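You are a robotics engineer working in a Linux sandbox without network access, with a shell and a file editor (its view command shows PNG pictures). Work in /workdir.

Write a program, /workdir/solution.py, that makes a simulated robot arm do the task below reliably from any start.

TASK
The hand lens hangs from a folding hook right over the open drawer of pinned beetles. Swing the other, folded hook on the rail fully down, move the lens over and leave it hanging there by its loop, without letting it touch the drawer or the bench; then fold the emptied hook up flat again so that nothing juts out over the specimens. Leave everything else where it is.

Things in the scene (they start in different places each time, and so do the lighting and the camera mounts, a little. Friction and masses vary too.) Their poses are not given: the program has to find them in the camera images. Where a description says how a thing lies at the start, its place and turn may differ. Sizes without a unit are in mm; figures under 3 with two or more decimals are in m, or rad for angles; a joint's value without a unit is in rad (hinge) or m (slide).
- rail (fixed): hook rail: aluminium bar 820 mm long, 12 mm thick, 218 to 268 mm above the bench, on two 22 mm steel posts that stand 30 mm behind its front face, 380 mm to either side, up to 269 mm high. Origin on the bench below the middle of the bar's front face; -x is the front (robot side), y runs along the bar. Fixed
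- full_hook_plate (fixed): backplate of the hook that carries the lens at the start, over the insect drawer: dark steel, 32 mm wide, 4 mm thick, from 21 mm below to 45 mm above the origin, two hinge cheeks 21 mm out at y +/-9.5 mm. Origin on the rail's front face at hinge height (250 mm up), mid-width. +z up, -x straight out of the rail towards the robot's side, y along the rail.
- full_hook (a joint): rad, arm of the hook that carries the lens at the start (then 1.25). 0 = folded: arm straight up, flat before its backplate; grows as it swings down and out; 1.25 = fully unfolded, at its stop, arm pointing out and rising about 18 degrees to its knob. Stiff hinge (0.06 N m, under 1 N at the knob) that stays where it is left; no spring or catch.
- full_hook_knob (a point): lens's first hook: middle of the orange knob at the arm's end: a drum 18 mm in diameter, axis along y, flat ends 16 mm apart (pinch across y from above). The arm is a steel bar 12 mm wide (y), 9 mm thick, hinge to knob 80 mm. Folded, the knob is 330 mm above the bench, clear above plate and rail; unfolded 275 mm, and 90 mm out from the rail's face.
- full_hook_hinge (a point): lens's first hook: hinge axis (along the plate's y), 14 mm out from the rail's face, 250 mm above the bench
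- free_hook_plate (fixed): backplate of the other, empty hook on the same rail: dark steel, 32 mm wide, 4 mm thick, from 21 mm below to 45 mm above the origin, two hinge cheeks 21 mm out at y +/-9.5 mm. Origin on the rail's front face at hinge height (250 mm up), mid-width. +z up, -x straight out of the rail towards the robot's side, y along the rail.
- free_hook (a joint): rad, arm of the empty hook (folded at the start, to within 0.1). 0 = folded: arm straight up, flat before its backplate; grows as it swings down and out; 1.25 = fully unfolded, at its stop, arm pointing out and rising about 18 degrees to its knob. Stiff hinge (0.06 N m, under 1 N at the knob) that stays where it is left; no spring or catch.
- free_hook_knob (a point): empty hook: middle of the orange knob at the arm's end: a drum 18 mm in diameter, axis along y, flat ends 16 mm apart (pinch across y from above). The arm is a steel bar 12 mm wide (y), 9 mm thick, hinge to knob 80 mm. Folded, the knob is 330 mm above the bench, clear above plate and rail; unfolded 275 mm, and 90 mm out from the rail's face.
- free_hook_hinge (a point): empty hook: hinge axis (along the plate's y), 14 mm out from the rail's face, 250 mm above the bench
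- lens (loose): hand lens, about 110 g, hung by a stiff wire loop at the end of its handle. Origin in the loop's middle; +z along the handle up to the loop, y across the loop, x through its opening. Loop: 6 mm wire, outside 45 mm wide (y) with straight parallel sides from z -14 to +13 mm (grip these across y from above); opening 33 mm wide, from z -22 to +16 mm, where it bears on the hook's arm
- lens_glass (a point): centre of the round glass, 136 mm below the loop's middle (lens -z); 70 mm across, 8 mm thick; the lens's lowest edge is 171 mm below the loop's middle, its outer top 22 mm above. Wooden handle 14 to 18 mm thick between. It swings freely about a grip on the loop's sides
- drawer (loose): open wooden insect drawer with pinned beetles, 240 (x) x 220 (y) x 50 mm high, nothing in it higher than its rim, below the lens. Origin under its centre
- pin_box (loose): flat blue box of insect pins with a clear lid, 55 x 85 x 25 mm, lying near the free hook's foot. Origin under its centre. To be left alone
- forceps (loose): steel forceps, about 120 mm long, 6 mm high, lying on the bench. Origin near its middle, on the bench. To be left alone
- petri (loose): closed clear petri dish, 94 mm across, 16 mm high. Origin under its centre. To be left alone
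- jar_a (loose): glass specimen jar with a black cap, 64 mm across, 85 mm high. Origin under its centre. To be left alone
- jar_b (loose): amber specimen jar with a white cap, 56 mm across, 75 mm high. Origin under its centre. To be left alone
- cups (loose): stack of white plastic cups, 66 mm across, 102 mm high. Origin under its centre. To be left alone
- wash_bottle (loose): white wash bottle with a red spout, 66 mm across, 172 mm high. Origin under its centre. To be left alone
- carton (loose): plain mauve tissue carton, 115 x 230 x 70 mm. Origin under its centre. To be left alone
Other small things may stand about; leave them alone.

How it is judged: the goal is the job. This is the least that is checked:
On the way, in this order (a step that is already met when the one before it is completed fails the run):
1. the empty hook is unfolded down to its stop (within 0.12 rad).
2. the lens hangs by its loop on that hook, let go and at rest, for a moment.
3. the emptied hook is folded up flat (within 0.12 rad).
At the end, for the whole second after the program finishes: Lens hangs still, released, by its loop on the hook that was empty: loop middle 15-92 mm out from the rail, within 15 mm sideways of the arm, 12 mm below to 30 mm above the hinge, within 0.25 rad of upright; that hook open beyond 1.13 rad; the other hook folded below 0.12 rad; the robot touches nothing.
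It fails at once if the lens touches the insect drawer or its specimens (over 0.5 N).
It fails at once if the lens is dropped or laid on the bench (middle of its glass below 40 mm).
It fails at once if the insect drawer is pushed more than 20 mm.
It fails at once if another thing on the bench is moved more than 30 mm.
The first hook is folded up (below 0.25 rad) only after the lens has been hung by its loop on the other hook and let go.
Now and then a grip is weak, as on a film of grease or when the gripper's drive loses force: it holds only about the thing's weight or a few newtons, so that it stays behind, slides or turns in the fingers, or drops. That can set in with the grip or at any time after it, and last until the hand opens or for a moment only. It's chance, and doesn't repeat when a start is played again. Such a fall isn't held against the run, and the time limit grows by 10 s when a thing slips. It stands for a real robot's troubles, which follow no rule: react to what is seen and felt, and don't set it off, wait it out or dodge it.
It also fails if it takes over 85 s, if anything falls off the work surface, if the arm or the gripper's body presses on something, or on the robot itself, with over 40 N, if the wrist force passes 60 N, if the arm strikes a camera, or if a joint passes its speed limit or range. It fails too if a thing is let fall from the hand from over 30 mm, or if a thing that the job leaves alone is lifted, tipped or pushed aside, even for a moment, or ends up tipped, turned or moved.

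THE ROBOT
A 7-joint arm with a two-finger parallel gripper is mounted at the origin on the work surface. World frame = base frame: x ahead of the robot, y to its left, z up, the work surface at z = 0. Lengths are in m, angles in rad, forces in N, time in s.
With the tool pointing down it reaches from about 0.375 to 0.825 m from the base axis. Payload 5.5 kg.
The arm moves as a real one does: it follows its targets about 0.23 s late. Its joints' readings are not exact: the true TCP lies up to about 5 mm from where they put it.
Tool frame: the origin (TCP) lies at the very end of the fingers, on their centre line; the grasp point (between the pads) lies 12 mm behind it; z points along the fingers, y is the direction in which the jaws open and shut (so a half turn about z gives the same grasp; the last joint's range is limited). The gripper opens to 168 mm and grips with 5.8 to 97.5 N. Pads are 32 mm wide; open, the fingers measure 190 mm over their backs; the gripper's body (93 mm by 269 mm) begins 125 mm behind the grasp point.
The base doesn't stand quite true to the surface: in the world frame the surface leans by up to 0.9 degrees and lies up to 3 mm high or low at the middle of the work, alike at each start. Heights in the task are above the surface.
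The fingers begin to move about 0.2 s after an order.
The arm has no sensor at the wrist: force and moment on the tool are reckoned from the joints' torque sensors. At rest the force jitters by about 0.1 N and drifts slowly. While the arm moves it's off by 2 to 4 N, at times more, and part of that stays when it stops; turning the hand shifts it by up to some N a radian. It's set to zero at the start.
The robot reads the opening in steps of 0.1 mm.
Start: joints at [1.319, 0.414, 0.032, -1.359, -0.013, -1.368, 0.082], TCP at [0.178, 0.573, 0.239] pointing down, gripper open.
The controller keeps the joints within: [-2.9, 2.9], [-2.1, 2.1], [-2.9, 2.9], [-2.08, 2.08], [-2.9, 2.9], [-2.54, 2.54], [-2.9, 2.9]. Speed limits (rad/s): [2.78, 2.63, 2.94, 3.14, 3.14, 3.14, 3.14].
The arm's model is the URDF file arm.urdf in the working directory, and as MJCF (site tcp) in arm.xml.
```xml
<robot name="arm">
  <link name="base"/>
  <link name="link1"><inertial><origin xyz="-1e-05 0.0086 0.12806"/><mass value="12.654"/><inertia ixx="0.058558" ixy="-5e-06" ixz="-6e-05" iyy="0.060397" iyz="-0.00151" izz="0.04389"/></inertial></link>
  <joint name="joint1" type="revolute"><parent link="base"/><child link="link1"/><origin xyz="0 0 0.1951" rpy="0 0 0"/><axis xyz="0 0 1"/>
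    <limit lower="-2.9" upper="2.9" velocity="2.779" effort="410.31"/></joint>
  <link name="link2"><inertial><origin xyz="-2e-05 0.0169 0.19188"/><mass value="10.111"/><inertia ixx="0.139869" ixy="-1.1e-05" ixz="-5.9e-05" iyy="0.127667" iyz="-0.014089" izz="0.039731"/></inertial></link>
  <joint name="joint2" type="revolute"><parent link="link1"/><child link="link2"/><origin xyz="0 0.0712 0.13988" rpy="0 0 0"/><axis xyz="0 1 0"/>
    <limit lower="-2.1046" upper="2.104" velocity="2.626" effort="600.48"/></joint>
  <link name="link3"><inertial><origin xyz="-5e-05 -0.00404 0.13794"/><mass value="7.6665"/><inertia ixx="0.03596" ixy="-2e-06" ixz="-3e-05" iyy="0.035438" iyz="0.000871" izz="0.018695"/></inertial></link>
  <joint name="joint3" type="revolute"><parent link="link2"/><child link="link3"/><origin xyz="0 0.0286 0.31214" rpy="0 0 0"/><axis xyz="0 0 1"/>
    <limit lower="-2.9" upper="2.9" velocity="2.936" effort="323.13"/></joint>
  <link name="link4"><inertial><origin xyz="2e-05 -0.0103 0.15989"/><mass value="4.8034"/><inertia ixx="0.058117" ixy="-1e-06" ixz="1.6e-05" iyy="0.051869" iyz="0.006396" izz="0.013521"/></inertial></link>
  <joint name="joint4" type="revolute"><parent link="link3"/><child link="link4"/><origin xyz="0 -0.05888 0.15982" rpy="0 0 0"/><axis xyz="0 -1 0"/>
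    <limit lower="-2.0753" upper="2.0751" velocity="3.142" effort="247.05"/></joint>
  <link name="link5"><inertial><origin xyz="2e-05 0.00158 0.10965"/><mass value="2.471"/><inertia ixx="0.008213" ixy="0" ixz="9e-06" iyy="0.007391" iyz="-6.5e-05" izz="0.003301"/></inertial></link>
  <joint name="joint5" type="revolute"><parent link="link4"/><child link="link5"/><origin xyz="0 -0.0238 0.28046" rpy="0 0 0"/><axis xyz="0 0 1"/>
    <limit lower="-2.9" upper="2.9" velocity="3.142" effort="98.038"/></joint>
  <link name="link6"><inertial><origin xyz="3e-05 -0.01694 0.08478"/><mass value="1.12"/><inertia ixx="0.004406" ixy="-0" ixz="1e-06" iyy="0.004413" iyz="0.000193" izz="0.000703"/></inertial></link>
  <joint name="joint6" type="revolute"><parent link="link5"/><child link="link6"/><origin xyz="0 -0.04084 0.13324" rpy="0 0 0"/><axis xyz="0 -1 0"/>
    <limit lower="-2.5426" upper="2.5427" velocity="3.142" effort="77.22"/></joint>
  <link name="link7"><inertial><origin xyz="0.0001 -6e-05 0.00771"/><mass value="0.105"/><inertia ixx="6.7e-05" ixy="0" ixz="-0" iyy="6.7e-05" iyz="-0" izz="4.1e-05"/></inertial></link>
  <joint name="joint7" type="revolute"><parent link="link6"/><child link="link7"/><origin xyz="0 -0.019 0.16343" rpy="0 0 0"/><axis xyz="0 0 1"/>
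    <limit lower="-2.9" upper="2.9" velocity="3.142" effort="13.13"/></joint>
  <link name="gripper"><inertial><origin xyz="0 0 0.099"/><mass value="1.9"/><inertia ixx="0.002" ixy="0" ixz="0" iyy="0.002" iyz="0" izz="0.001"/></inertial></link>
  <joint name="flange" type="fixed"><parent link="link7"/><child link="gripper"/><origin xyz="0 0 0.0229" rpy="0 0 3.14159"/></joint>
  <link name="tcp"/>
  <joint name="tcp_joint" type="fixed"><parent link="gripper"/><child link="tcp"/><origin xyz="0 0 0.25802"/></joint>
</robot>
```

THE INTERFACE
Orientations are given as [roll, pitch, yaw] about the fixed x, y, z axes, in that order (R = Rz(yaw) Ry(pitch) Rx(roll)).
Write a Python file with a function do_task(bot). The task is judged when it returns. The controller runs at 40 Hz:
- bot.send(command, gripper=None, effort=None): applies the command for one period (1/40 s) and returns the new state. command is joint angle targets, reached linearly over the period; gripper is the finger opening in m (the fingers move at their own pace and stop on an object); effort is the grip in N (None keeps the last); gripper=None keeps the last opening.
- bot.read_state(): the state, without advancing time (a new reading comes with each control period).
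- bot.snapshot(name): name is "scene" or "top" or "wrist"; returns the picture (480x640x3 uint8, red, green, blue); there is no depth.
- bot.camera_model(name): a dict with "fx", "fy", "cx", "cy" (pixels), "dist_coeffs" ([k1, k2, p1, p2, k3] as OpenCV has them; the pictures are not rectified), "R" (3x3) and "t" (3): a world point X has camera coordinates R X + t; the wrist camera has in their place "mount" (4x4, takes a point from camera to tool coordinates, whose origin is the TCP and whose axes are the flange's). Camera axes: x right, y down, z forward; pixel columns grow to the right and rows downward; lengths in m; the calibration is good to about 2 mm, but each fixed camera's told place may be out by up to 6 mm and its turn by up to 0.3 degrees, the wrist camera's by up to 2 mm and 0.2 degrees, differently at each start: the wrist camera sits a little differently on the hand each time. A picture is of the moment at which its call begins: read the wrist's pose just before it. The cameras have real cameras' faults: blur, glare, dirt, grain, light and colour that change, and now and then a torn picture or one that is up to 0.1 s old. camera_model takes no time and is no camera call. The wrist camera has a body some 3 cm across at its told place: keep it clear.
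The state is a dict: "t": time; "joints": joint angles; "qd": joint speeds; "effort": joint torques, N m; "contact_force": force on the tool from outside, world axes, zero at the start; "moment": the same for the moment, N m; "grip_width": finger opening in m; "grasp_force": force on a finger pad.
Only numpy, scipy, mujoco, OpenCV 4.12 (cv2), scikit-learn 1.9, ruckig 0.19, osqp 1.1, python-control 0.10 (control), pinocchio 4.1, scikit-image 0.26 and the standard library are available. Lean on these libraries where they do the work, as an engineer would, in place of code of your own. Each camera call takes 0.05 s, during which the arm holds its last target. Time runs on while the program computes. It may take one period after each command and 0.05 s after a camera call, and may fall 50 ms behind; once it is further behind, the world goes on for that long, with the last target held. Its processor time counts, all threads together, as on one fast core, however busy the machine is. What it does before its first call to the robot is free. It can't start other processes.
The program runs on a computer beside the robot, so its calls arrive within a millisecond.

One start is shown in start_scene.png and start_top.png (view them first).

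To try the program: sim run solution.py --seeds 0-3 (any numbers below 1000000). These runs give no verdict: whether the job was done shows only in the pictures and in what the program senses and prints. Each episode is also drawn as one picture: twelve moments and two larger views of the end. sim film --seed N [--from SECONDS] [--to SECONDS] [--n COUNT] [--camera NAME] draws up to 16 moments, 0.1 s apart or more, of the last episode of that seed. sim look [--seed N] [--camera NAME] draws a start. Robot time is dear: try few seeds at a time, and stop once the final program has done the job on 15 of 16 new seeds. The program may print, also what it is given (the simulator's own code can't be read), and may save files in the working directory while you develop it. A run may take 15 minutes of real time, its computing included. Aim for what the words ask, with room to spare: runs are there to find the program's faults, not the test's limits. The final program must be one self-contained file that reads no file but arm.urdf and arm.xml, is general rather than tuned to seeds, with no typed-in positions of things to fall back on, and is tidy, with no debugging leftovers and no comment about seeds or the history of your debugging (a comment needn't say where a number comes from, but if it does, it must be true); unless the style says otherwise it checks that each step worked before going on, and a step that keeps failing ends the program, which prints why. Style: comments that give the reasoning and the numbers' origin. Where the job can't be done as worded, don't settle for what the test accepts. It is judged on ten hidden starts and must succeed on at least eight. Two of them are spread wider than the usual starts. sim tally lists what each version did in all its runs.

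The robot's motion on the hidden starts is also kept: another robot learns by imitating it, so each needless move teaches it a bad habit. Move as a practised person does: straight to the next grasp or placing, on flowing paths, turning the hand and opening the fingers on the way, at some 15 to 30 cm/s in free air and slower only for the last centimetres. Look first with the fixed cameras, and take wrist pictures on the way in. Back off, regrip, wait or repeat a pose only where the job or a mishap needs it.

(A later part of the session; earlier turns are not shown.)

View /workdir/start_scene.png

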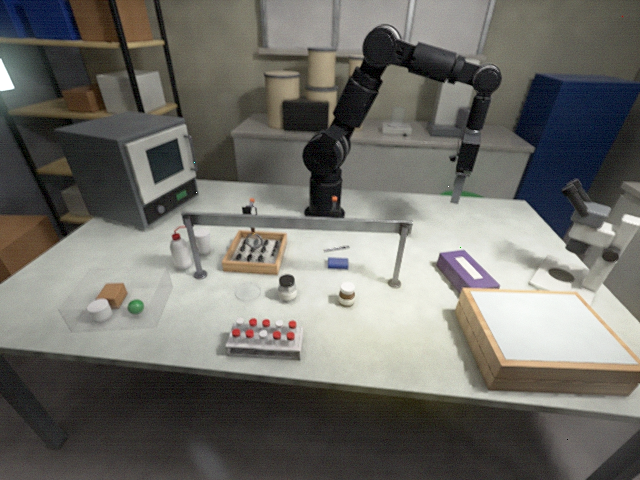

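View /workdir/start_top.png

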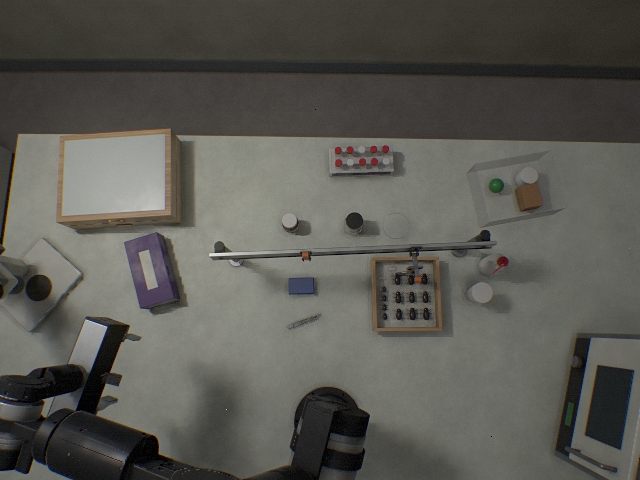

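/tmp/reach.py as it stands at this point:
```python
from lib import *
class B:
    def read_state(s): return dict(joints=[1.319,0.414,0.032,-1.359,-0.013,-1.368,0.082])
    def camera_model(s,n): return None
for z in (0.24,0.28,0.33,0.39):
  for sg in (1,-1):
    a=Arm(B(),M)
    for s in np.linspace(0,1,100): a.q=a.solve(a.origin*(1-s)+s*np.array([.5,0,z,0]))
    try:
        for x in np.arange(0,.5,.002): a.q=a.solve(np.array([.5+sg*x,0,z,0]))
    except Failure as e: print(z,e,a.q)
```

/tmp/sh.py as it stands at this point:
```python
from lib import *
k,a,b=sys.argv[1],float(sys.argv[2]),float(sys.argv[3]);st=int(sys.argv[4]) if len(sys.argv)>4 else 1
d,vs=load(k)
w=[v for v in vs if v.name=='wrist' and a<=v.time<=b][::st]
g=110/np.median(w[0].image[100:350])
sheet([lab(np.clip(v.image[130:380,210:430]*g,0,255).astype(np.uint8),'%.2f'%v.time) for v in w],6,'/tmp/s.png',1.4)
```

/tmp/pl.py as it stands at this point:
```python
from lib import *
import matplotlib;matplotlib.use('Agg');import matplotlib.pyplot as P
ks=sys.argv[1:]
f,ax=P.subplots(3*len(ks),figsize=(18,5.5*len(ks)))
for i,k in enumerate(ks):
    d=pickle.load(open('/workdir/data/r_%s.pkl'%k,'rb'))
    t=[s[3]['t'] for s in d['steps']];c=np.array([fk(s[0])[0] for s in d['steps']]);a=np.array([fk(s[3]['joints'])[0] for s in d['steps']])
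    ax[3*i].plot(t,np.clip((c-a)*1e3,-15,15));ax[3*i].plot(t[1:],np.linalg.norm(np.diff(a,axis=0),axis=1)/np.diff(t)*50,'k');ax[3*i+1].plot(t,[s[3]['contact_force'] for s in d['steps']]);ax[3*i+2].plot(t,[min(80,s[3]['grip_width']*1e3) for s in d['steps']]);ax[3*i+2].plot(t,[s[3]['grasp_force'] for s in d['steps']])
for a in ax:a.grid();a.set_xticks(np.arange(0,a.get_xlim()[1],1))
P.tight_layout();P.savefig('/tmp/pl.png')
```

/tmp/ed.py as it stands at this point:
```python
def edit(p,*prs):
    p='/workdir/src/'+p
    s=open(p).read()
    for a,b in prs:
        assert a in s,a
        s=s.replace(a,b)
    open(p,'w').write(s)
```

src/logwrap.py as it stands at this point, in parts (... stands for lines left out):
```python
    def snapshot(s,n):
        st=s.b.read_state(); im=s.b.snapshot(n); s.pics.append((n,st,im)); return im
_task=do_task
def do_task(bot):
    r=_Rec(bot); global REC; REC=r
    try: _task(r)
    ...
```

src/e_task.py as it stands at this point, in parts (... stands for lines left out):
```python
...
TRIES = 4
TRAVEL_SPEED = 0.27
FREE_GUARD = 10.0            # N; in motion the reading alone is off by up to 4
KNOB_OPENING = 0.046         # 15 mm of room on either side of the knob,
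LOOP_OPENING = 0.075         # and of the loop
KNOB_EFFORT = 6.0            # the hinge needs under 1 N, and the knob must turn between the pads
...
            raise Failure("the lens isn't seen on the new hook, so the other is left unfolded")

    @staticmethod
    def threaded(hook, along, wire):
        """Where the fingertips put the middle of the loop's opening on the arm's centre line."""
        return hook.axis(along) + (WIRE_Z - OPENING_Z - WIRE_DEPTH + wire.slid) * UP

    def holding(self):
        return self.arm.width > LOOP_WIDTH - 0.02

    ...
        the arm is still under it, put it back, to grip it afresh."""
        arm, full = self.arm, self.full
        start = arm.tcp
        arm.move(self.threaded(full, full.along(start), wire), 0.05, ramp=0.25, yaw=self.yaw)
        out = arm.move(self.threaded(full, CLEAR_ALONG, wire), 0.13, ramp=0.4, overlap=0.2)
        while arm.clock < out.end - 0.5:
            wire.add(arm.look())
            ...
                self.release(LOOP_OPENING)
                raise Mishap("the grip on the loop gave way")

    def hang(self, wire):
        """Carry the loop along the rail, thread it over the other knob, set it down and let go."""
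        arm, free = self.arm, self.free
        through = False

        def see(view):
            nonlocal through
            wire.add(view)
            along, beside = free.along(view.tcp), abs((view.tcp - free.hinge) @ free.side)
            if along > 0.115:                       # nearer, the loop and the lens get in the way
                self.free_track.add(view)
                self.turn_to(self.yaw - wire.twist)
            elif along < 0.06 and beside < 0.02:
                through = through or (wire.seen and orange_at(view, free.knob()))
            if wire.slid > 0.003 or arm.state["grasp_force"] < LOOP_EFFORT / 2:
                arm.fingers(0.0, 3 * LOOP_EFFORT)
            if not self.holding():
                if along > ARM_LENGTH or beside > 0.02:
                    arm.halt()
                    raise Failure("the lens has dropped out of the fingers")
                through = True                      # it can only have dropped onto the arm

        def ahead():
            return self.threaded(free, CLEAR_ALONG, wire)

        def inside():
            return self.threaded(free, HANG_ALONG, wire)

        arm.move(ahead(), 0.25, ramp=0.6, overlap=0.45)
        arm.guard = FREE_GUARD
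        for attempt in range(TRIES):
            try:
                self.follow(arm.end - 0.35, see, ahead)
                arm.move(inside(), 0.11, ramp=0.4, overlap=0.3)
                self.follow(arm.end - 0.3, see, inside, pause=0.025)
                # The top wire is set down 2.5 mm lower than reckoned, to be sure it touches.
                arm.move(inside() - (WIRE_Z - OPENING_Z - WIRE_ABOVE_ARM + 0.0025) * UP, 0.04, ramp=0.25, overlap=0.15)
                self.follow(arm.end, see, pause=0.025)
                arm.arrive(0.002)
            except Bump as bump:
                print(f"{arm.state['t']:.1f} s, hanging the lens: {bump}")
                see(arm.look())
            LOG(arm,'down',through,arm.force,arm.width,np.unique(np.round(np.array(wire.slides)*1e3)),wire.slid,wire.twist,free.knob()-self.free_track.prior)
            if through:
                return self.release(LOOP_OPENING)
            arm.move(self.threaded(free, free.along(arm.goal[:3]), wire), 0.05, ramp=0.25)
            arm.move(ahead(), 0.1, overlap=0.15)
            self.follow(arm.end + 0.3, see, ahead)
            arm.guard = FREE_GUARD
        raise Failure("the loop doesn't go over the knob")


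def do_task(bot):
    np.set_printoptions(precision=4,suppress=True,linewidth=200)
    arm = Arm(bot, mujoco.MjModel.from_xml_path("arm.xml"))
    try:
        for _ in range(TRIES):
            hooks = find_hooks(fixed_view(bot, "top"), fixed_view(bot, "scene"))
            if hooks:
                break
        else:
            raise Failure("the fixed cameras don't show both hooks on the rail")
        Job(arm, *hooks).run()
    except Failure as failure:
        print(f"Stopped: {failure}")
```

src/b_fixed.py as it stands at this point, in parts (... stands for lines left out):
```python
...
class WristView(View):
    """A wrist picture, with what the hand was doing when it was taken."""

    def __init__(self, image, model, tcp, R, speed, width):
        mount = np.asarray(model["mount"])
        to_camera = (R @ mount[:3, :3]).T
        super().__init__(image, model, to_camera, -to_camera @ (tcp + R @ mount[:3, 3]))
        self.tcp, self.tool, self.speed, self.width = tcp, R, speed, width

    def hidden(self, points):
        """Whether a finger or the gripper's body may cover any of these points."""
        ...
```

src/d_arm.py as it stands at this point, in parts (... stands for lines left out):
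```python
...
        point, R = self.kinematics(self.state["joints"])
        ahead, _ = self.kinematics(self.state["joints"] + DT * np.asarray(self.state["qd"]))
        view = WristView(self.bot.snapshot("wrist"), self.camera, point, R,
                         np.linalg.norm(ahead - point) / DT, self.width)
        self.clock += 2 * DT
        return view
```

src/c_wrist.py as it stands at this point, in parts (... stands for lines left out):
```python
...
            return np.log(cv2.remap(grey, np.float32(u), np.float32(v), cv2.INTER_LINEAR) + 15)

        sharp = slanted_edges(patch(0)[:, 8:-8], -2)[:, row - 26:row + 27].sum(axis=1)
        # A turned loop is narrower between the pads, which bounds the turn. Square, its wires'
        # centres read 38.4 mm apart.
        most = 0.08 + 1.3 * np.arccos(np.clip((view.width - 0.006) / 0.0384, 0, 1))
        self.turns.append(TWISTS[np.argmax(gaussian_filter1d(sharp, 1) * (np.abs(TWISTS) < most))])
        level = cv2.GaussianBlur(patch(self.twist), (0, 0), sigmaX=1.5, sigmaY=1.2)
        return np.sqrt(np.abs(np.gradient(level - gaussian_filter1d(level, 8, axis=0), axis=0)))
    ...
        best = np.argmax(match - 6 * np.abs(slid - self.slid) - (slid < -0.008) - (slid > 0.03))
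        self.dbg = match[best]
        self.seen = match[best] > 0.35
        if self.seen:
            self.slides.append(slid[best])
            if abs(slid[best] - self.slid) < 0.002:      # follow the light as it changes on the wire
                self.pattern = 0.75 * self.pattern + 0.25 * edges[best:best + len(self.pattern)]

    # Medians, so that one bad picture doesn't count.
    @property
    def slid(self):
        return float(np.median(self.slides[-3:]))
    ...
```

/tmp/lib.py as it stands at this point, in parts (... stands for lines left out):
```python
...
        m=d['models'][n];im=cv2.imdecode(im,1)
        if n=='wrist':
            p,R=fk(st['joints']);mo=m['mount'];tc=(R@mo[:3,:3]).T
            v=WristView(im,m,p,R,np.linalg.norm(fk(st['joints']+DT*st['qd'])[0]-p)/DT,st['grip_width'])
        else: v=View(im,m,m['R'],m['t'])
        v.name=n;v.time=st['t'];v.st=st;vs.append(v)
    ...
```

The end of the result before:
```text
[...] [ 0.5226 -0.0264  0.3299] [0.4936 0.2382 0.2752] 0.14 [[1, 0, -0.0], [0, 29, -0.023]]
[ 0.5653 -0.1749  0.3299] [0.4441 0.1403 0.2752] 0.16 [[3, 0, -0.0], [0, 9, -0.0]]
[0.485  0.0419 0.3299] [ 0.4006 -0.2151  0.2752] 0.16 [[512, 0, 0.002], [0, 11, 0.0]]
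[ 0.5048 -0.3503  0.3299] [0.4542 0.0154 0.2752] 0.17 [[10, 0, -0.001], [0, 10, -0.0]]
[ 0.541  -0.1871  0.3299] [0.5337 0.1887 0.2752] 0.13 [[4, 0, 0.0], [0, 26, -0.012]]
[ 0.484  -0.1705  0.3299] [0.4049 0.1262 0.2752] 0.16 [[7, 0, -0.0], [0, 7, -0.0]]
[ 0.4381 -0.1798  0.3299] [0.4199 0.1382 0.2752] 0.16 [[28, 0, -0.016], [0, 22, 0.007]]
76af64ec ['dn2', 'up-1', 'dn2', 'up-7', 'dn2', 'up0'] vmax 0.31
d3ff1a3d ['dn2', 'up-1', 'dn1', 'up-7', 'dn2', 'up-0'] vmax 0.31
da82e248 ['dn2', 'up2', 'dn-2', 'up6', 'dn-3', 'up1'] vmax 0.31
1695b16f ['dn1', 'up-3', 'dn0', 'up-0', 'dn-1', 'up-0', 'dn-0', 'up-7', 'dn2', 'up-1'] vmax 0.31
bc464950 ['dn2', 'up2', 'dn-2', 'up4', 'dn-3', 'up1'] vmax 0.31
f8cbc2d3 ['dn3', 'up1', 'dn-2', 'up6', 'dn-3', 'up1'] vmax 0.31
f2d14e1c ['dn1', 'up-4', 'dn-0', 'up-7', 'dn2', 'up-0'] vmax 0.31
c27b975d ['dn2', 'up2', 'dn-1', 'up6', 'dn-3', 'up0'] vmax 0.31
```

```bash
cd /workdir; sed -i 's/0.8 \* np.sqrt(value)/0.9 * np.sqrt(value)/' src/b_fixed.py; python /tmp/reach.py
cat src/[a-z]_*.py src/logwrap.py | sed 's/through, trim = False, 0.0/through, trim = False, 0.015/' > inj1.py; cat src/[a-z]_*.py src/logwrap.py | sed 's/through, trim = False, 0.0/through, trim = False, -0.015/' > inj2.py; sim run inj1.py --seeds 21 & sim run inj2.py --seeds 22; wait
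```

```text
0.24 [0.306 0.    0.24 ] is out of the arm's reach [ 0.1006 -0.204   0.032  -2.0522  0.0067 -1.2933  0.1301]
0.28 [0.252 0.    0.28 ] is out of the arm's reach [ 0.1221 -0.3503  0.032  -2.0539  0.0111 -1.4379  0.1507]
0.33 [0.148 0.    0.33 ] is out of the arm's reach [ 0.2077 -0.6031  0.032  -2.0545  0.0183 -1.69    0.2363]
0.39 [0.03 0.   0.39] is out of the arm's reach [ 1.2495 -0.8671  0.032  -1.9549  0.0276 -2.0534  1.283 ]
seed 21: ran (27.53 s, 0.13 s of it while the program computed)
  peaks (forces smoothed over 0.04 s; joint_speed as a share of its limit): {'wrist_N': 20.92, 'joint_speed': 0.28}
  printed:
    4.45 knob [-0.0074 -0.0078  0.0032] 9 9 0.07385379712964388
    4.90 grip 0.01605 5.999436601996422 [0.9155 8.4942 6.8897]
    6.33 swung 1.320 res 6.3 0.015943 [-0.8133  2.7048  6.8363]
    7.78 check 1.231 7 7 [-0.0001  0.      0.0017]
    9.40 loop 0.04050000000000003 (np.float32(0.21833779), np.float32(0.005407735)) 6 [-0.0073 -0.0091  0.001 ] 6
    9.85 grip 0.044511999999999996 12.001056522130966 [-0.0328  0.6394  2.1127]
    13.50 down False [-5.2174  1.2814  0.1161] 0.044511999999999996 [0. 1.] 0.0 0.025000000000000022 [ 0.0001 -0.0002  0.0028]
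    13.5 s: the loop has missed the knob
    15.93 down False [-16.541    3.0515  16.5558] 0.043762999999999996 [0. 1. 4. 5.] 0.0037031261422599926 0.025000000000000022 [ 0.0003 -0.0003  0.0029]
    15.9 s: the loop has missed the knob
    18.57 down False [-18.1709   0.5528   6.5614] 0.043762999999999996 [0. 1. 2. 3. 4. 5.] 0.0022218756853559954 0.04999999999999993 [ 0.0004 -0.0003  0.0031]
    18.6 s: the loop has missed the knob
    21.45 down True [-10.5408   0.0699   4.1924] 0.043228 [0. 1. 2. 3. 4. 5. 7.] 0.0037031261422599926 0.125 [ 0.0002 -0.0004  0.0027]
    26.05 hung None (np.float32(0.0041643023), np.float32(0.0014865528)) 18
    Stopped: the lens isn't seen on the new hook, so the other is left unfolded
    data/r_84d6a61f.pkl
seed 21 drawn, picture: /workdir/pics/film_43_21.png
1 run
seed 22: ran (28.26 s, 0.23 s of it while the program computed)
  peaks (forces smoothed over 0.04 s; joint_speed as a share of its limit): {'wrist_N': 31.23, 'joint_speed': 0.33}
  printed:
    4.66 knob [-0.0006  0.0001  0.0017] 9 9 0.012717871310445023
    5.11 grip 0.01605 6.000249981880188 [-0.678   7.3612  5.2059]
    6.61 swung 1.347 res 8.5 0.015943 [0.3557 2.8475 8.5928]
    8.06 check 1.233 7 7 [-0.0004  0.0003  0.0016]
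    9.68 loop 0.04100000000000003 (np.float32(0.23279104), np.float32(0.0037410161)) 7 [-0.0002 -0.001  -0.0007] 8
    10.13 grip 0.044511999999999996 11.983120560762472 [0.4238 1.5963 3.0647]
    13.91 down False [-6.4584  2.1589 11.6413] 0.044511999999999996 [0.] 0.0 -0.025000000000000022 [-0.0003  0.0001  0.0023]
    13.9 s: the loop has missed the knob
    17.23 down False [-5.2432 -0.0897 17.5046] 0.044405 [0.] 0.0 0.0 [-0.0005  0.0001  0.0021]
    17.2 s: the loop has missed the knob
    21.06 down False [ 0.6856  0.0022 -0.0085] 0.043762999999999996 [ 0. 23.] 0.0 -0.025000000000000022 [-0.0005  0.0001  0.0022]
    21.1 s: the loop has missed the knob
    24.81 down False [-1.4124  3.1473 28.7545] 0.043762999999999996 [ 0. 23.] 0.0 0.0 [-0.0005  0.0001  0.0022]
    24.8 s: the loop has missed the knob
    Stopped: the loop doesn't go over the knob
    data/r_aaea578a.pkl
seed 22 drawn, picture: /workdir/pics/film_42_22.png
1 run
```

```bash
cd /workdir; python /tmp/sh.py 84d6a61f 12.9 22.3 2; cp /tmp/s.png /tmp/s2.png;python /tmp/sh.py aaea578a 13.2 22 2; python /tmp/pl.py 84d6a61f aaea578a
```

View /tmp/s2.png

View /tmp/s.png

View /tmp/pl.png

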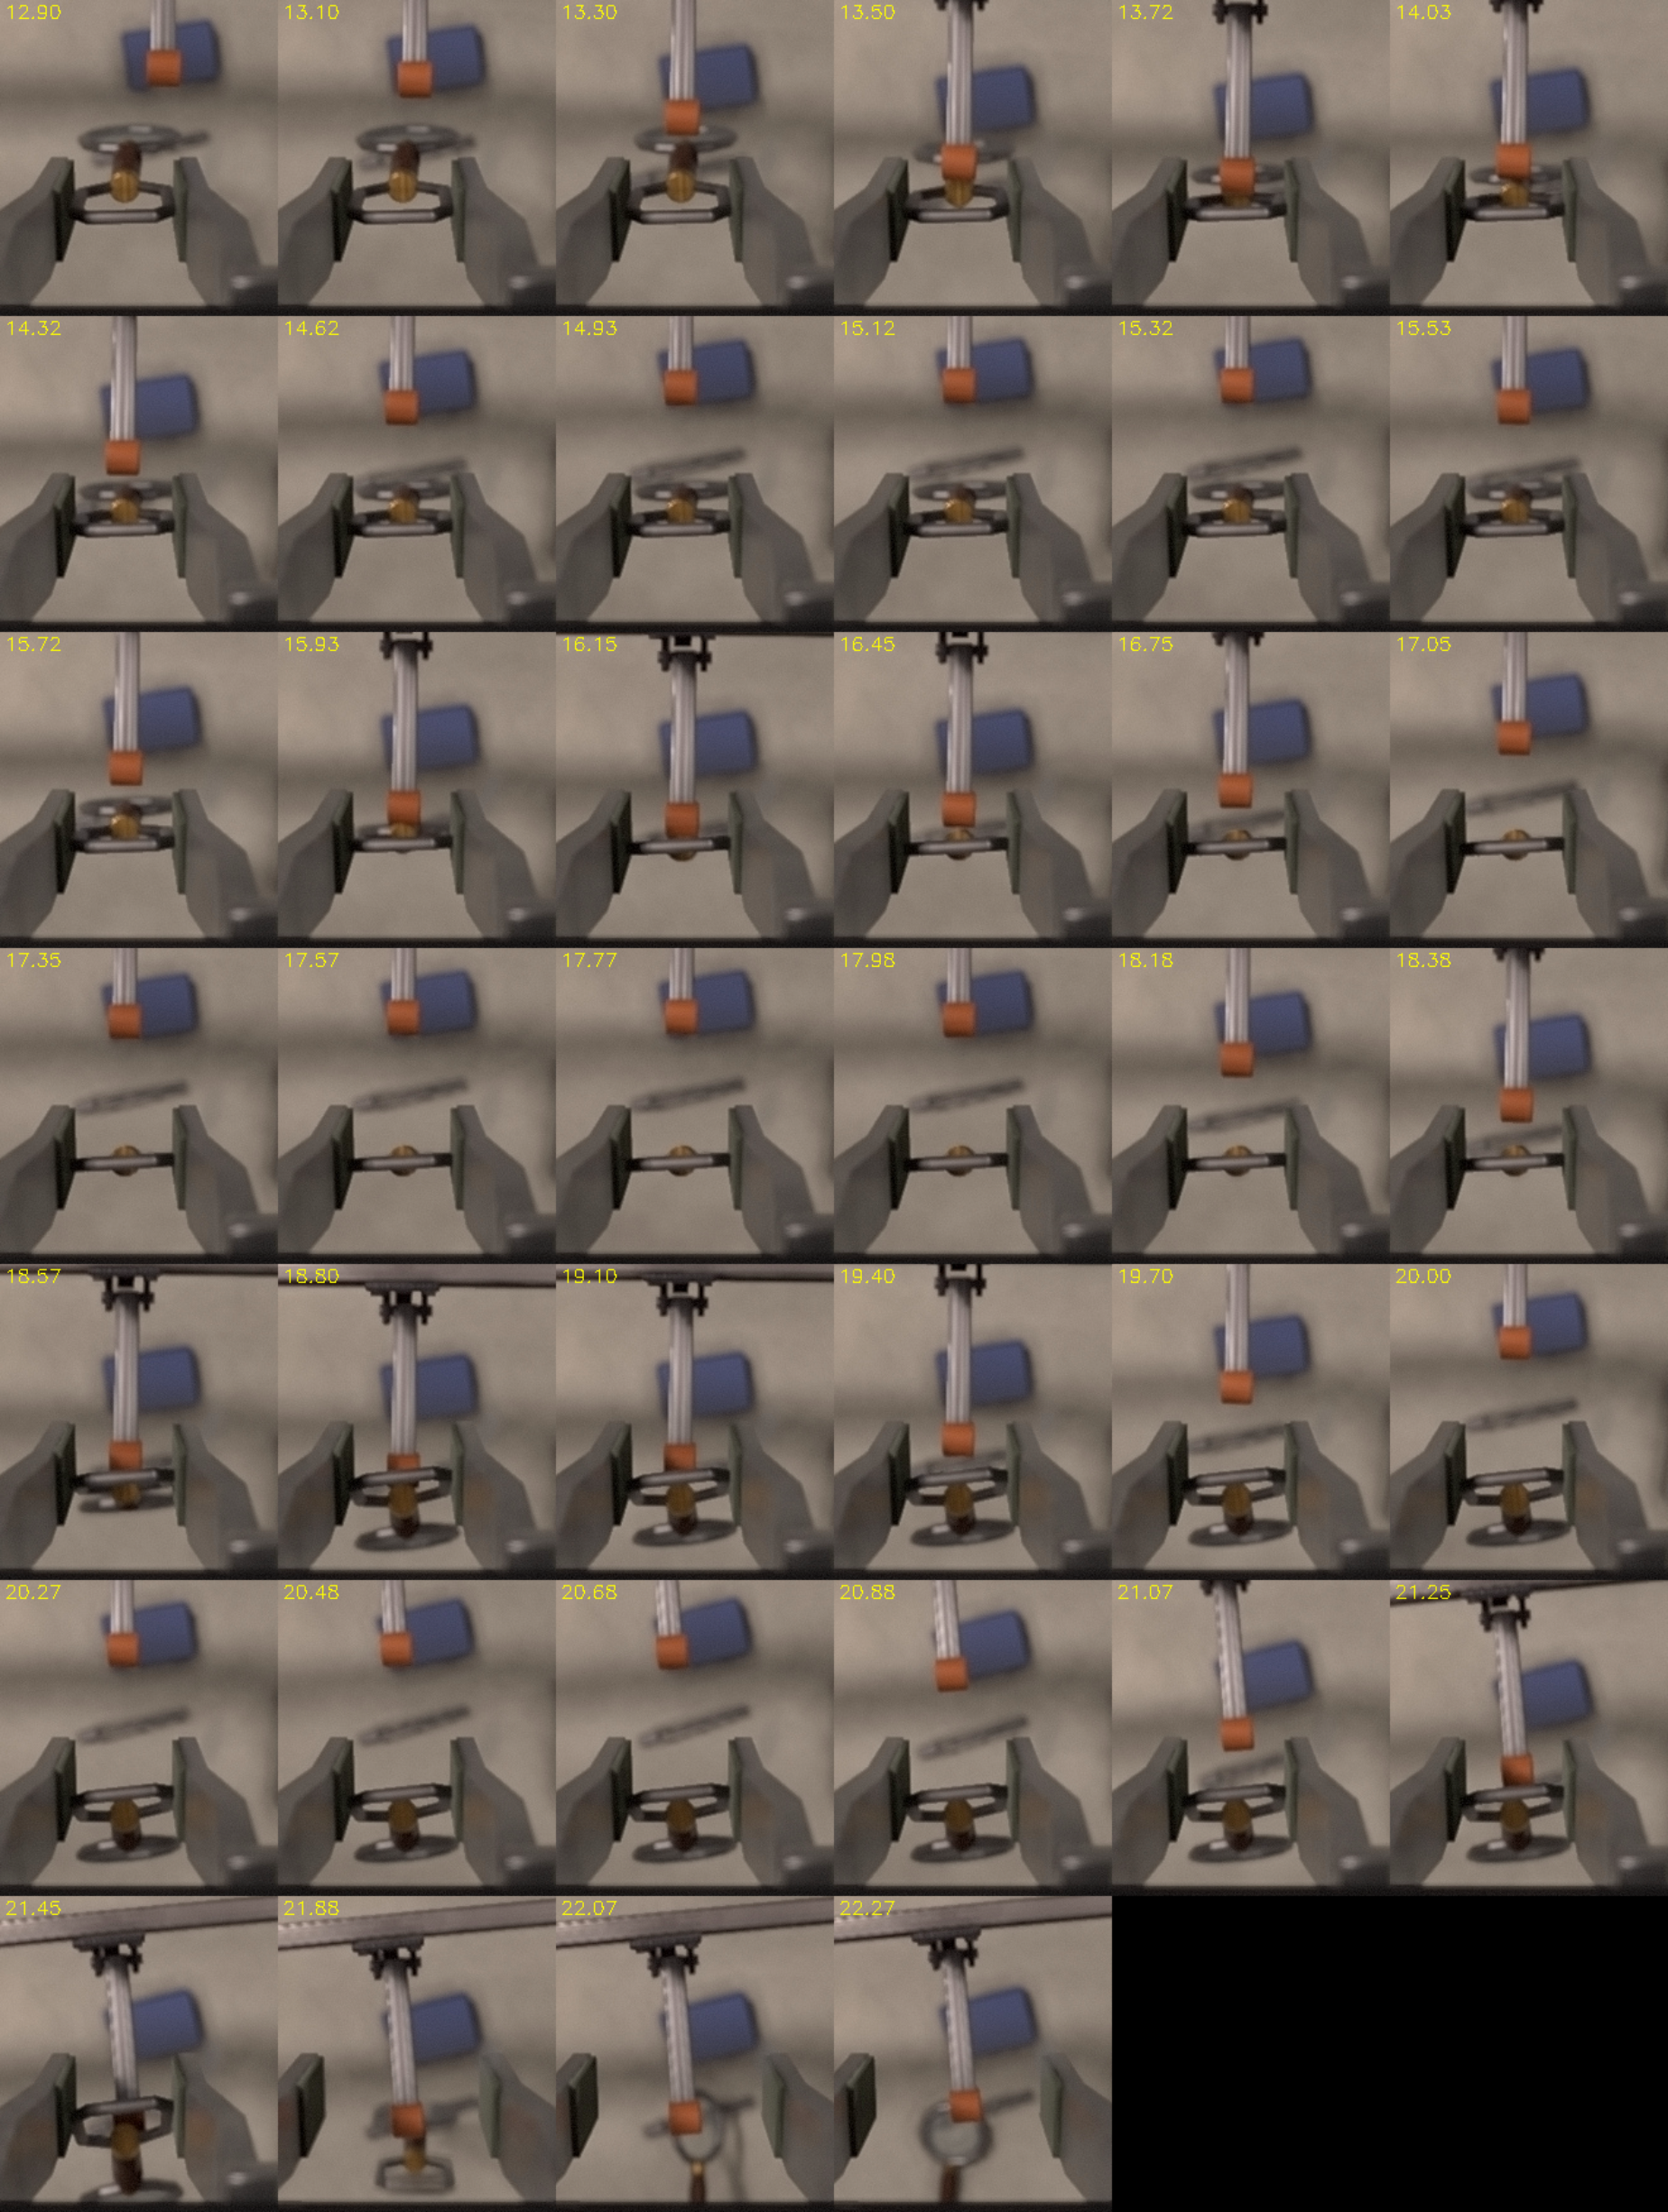

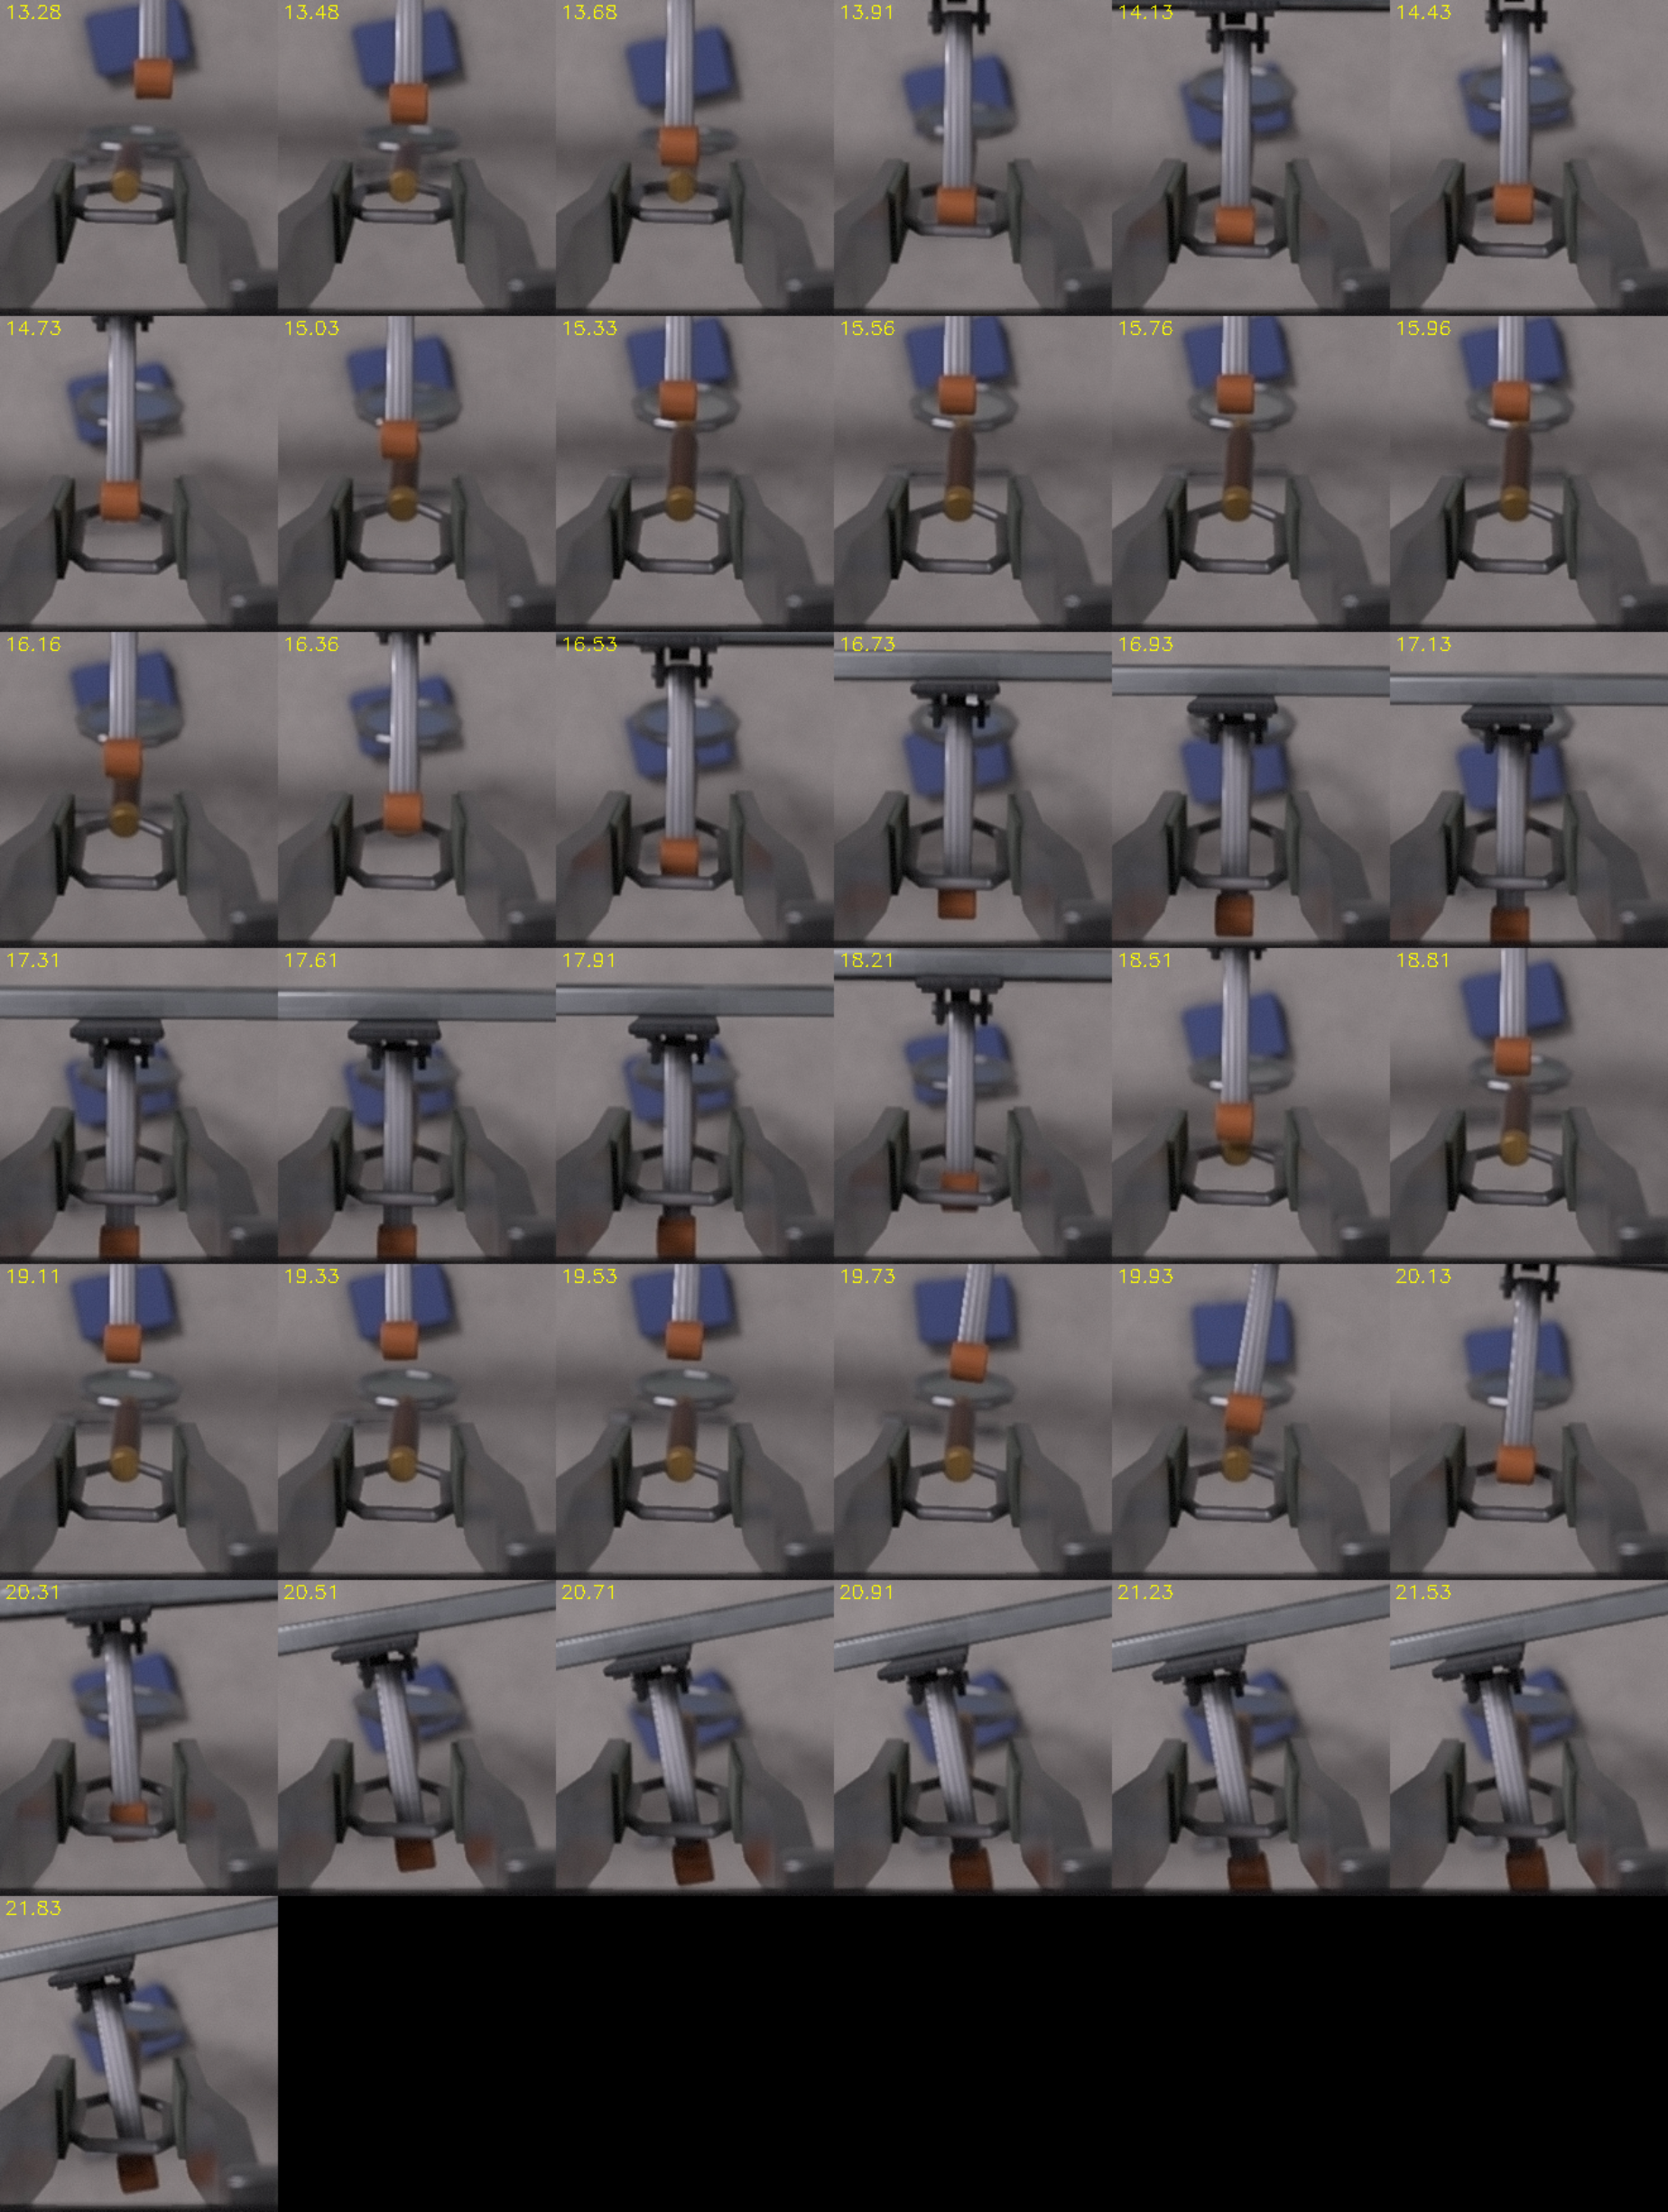

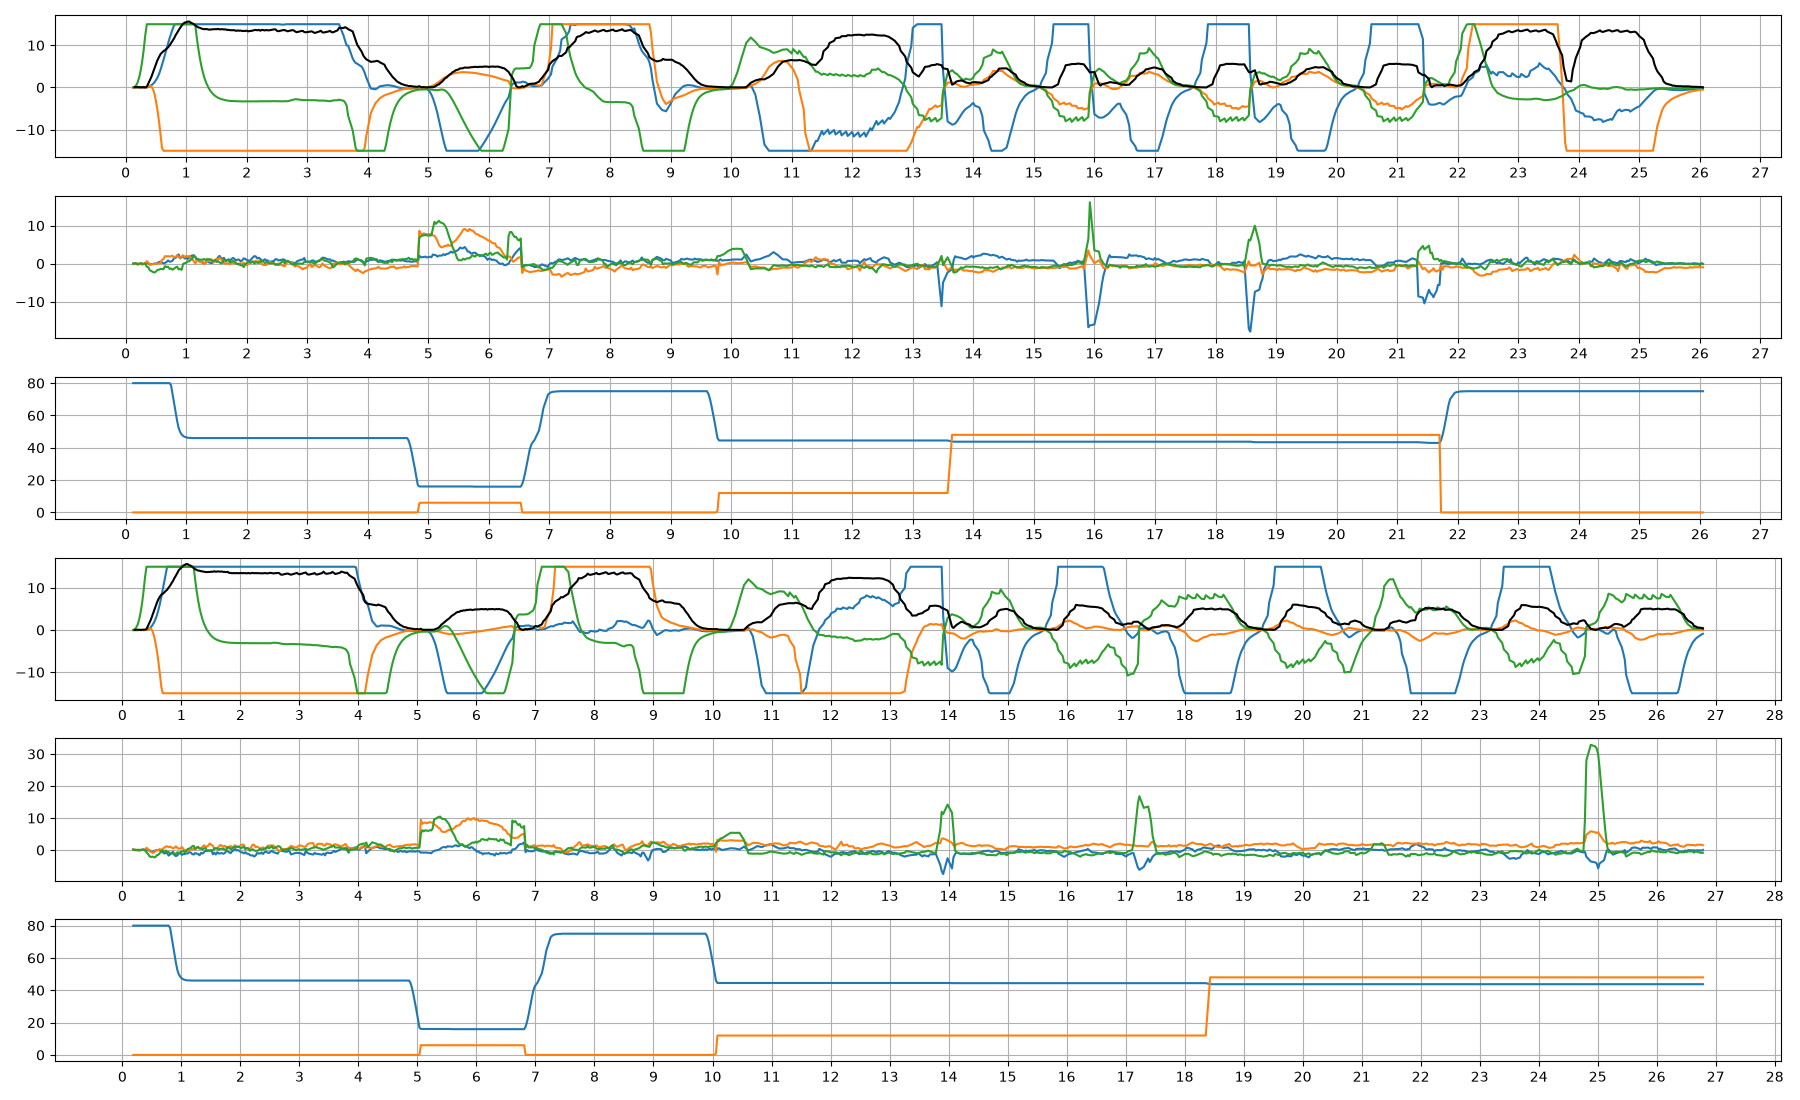

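```bash
cd /tmp; python - <<'E'
from ed import edit
s=open('/workdir/src/e_task.py').read()
a=s.index("    def hang(");b=s.index("def do_task")
edit('e_task.py',(s[a:b],'''    def hang(self, wire):
        """Carry the loop along the rail, thread it over the other knob, set it down and let go."""
        arm, free = self.arm, self.free
        slid, missed, through = wire.slid, False, False

        def see(view):
            nonlocal slid, through
            wire.add(view)
            along, beside = free.along(view.tcp), abs((view.tcp - free.hinge) @ free.side)
            if not self.holding():
                if along > ARM_LENGTH or beside > 0.02:
                    arm.halt()
                    raise Failure("the lens has dropped out of the fingers")
                through = True                      # it can only have dropped onto the arm
            # With no hook under the lens, the one answer to a slip is to squeeze, at the first sign.
            if wire.slides[-1] > 0.002 or arm.state["grasp_force"] < LOOP_EFFORT / 2:
                arm.fingers(0.0, 4 * LOOP_EFFORT)
            if not missed:                          # a knock tilts the loop, which would read as sliding
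                slid = wire.slid
            if along > 0.115:                       # nearer, the loop and the lens get in the way
                self.free_track.add(view)
                self.turn_to(self.yaw - wire.twist)
            elif along < 0.06 and beside < 0.02 and orange_at(view, free.knob()):
                # The knob is behind the loop now, unless that is the handle of a lens tipped over it.
                through = through or wire.seen or see_knob(view, free.knob(), free.side, 0.004) is not None

        def ahead():
            return self.threaded(free, CLEAR_ALONG, slid)

        def inside():
            return self.threaded(free, HANG_ALONG, slid)

        arm.move(ahead(), 0.25, ramp=0.6, overlap=0.45)
        arm.guard = FREE_GUARD
        for _ in range(TRIES):
            try:
                self.follow(arm.end - 0.35, see, ahead, pause=DT)
                thread = arm.move(inside(), 0.11, ramp=0.4, overlap=0.3)
                self.follow(thread.start + 0.45, see, inside, pause=DT)
                arm.guard = TOUCH_GUARD
                self.follow(thread.end - 0.3, see, inside, pause=DT)
                # The top wire is set down 2.5 mm lower than reckoned, to be sure it touches.
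                arm.move(inside() - (WIRE_Z - OPENING_Z - WIRE_ABOVE_ARM + 0.0025) * UP, 0.04, ramp=0.25, overlap=0.15)
                self.follow(arm.end, see, pause=DT)
                arm.arrive(0.002)
            except Bump:
                upward = arm.force[2] > 0.5 * abs(arm.force @ free.out)
                if upward and free.along(arm.tcp) < HANG_ALONG + 0.01:
                    see(arm.look())                 # the wire has come down on the arm
                else:
                    # The round knob pushes the top wire up and the lower one down or straight back.
                    missed, through = True, False
                    slid += 0.009 if upward else -0.009
            LOG(arm,'down',through,arm.force,arm.width,np.unique(np.round(np.array(wire.slides)*1e3)),slid,wire.twist,free.knob()-self.free_track.prior)
            if through:
                return self.release(LOOP_OPENING)
            self.say("the loop isn't over the knob; drawing back")
            arm.guard = None
            if free.along(arm.tcp) < 0.075:
                arm.move(self.threaded(free, free.along(arm.tcp), slid), 0.05, ramp=0.25)
            arm.move(ahead(), 0.1, overlap=0.15)
            self.follow(arm.end + 0.3, see, ahead)
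            arm.guard = FREE_GUARD
        raise Failure("the loop doesn't go over the knob")


'''),
("def threaded(hook, along, wire):","def threaded(hook, along, slid=0.0):"),("WIRE_DEPTH + wire.slid) * UP\n\n    def holding","WIRE_DEPTH + slid) * UP\n\n    def holding"),
("full.along(start), wire)","full.along(start))"),("full, CLEAR_ALONG, wire)","full, CLEAR_ALONG)"),
("KNOB_OPENING = 0.046","TOUCH_GUARD = 4.5            # N; for the slow, straight threading, where it is steadier\nKNOB_OPENING = 0.046"))
edit('b_fixed.py',("tcp, R, speed, width):","tcp, R, speed, state):"),("        self.tcp, self.tool, self.speed, self.width = tcp, R, speed, width\n",
"        self.tcp, self.tool, self.speed = tcp, R, speed\n        self.width, self.squeeze = state[\"grip_width\"], state[\"grasp_force\"]\n"))
edit('d_arm.py',("/ DT, self.width)","/ DT, self.state)"))
edit('c_wrist.py',('''        # A turned loop is narrower between the pads, which bounds the turn. Square, its wires'
        # centres read 38.4 mm apart.
        most = 0.08 + 1.3 * np.arccos(np.clip((view.width - 0.006) / 0.0384, 0, 1))
''','''        # A turned loop is narrower between the pads, which bounds the turn. Held square, it was
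        # measured at 44.75 mm less 0.021 mm a newton; 6 mm of that is wire and doesn't turn.
        most = 0.08 + 1.3 * np.arccos(np.clip((view.width - 0.006) / (0.03875 - 2.1e-5 * view.squeeze), 0, 1))
'''),('''        if self.seen:
            self.slides.append(slid[best])
            if abs(slid[best] - self.slid) < 0.002:      # follow the light as it changes on the wire
                self.pattern = 0.75 * self.pattern + 0.25 * edges[best:best + len(self.pattern)]
''','''        if self.seen:
            self.slides.append(slid[best])
            if abs(slid[best] - self.slid) < 0.002:      # follow the light as it changes on the wire
                self.pattern = 0.75 * self.pattern + 0.25 * edges[best:best + len(self.pattern)]
        elif view.width > LOOP_WIDTH - 0.002:            # a big turn can itself spoil the match
            self.turns.pop()
'''))
E
cd /workdir; sed -i "s/DT,st\['grip_width'\])/DT,st)/" /tmp/lib.py
for x in "1 0.015" "2 -0.015"; do set -- $x; cat src/[a-z]_*.py src/logwrap.py | sed "s/slid = wire.slid\$/slid = wire.slid + $2/" > inj$1.py; done; grep -c "wire.slid + " inj1.py; sim run inj1.py --seeds 21 & sim run inj2.py --seeds 22; wait
```

```text
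1
seed 21: ran (23.87 s, 0.15 s of it while the program computed)
  peaks (forces smoothed over 0.04 s; joint_speed as a share of its limit): {'wrist_N': 12.88, 'joint_speed': 0.28}
  printed:
    4.50 knob [-0.0073 -0.0078  0.0032] 9 9 0.07385379712964388
    4.95 grip 0.01605 5.999537967145443 [0.874  7.9711 6.7689]
    6.38 swung 1.320 res 6.4 0.015943 [0.0007 2.7062 6.773 ]
    7.83 check 1.230 7 7 [-0.0001  0.0001  0.0018]
    9.45 loop 0.04050000000000003 (np.float32(0.22812523), np.float32(0.005962201)) 6 [-0.0076 -0.0089  0.0009] 6
    9.90 grip 0.044511999999999996 11.999288499355316 [0.1069 0.4229 2.3106]
    13.53 down False [-4.6767 -0.0849  1.1868] 0.044511999999999996 [0.] 0.006 0.025000000000000022 [ 0.0001 -0.0002  0.003 ]
    13.5 s: the loop isn't over the knob; drawing back
    16.43 down True [ 0.4776  0.0501 -0.2712] 0.043762999999999996 [0. 2. 4.] 0.006 0.025000000000000022 [ 0.0003 -0.0003  0.0032]
    17.60 hung 0.04500000000000003 (np.float32(0.19120951), np.float32(0.0040977)) 8
    19.25 knob [-0.0069 -0.009   0.0013] 15 15 1.25
    19.70 grip 0.01605 6.001490280032158 [ 1.4722 -2.3247  4.1094]
    21.30 swung -0.114 res 7.2 0.01605 [-7.9524 -8.1017  6.2975]
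    22.32 check -0.023 6 6 [ 0.0019  0.0001 -0.0004]
    data/r_84d6a61f.pkl
seed 21 drawn, picture: /workdir/pics/film_45_21.png
1 run
seed 22: ran (24.17 s, 0.09 s of it while the program computed)
  peaks (forces smoothed over 0.04 s; joint_speed as a share of its limit): {'wrist_N': 15.1, 'joint_speed': 0.23}
  printed:
    4.60 knob [-0.0005  0.0001  0.002 ] 8 9 0.012717871310445023
    5.05 grip 0.01605 5.998633056879044 [-0.2147  5.1384  4.8966]
    6.55 swung 1.348 res 8.2 0.015943 [0.0031 3.2915 8.4125]
    8.00 check 1.237 7 7 [-0.0005  0.      0.0013]
    9.62 loop 0.04150000000000003 (np.float32(0.2237355), np.float32(0.004225454)) 7 [-0.0002 -0.0011 -0.0009] 8
    10.07 grip 0.044511999999999996 11.984101201524027 [0.5702 1.3783 3.0225]
    13.80 down False [-14.7118   1.3992   9.4652] 0.044511999999999996 [-1.  0.] -0.006 -0.025000000000000022 [-0.0004 -0.0001  0.0018]
    13.8 s: the loop isn't over the knob; drawing back
    16.68 down True [-3.0461  0.7127 15.5674] 0.044511999999999996 [-4. -1.  0.] -0.006 -0.025000000000000022 [-0.0006 -0.      0.0016]
    17.90 hung 0.05450000000000004 (np.float32(0.14150831), np.float32(0.0031880308)) 8
    19.60 knob [ 0.0001 -0.001  -0.0008] 15 16 1.25
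    20.05 grip 0.01605 5.999496281147003 [-0.6469 -0.6714  3.6692]
    21.65 swung -0.121 res 7.0 0.016906 [ -5.4544 -11.3729   7.4475]
    22.70 check -0.016 6 6 [0.0013 0.0005 0.001 ]
    data/r_aaea578a.pkl
seed 22 drawn, picture: /workdir/pics/film_44_22.png
1 run
```

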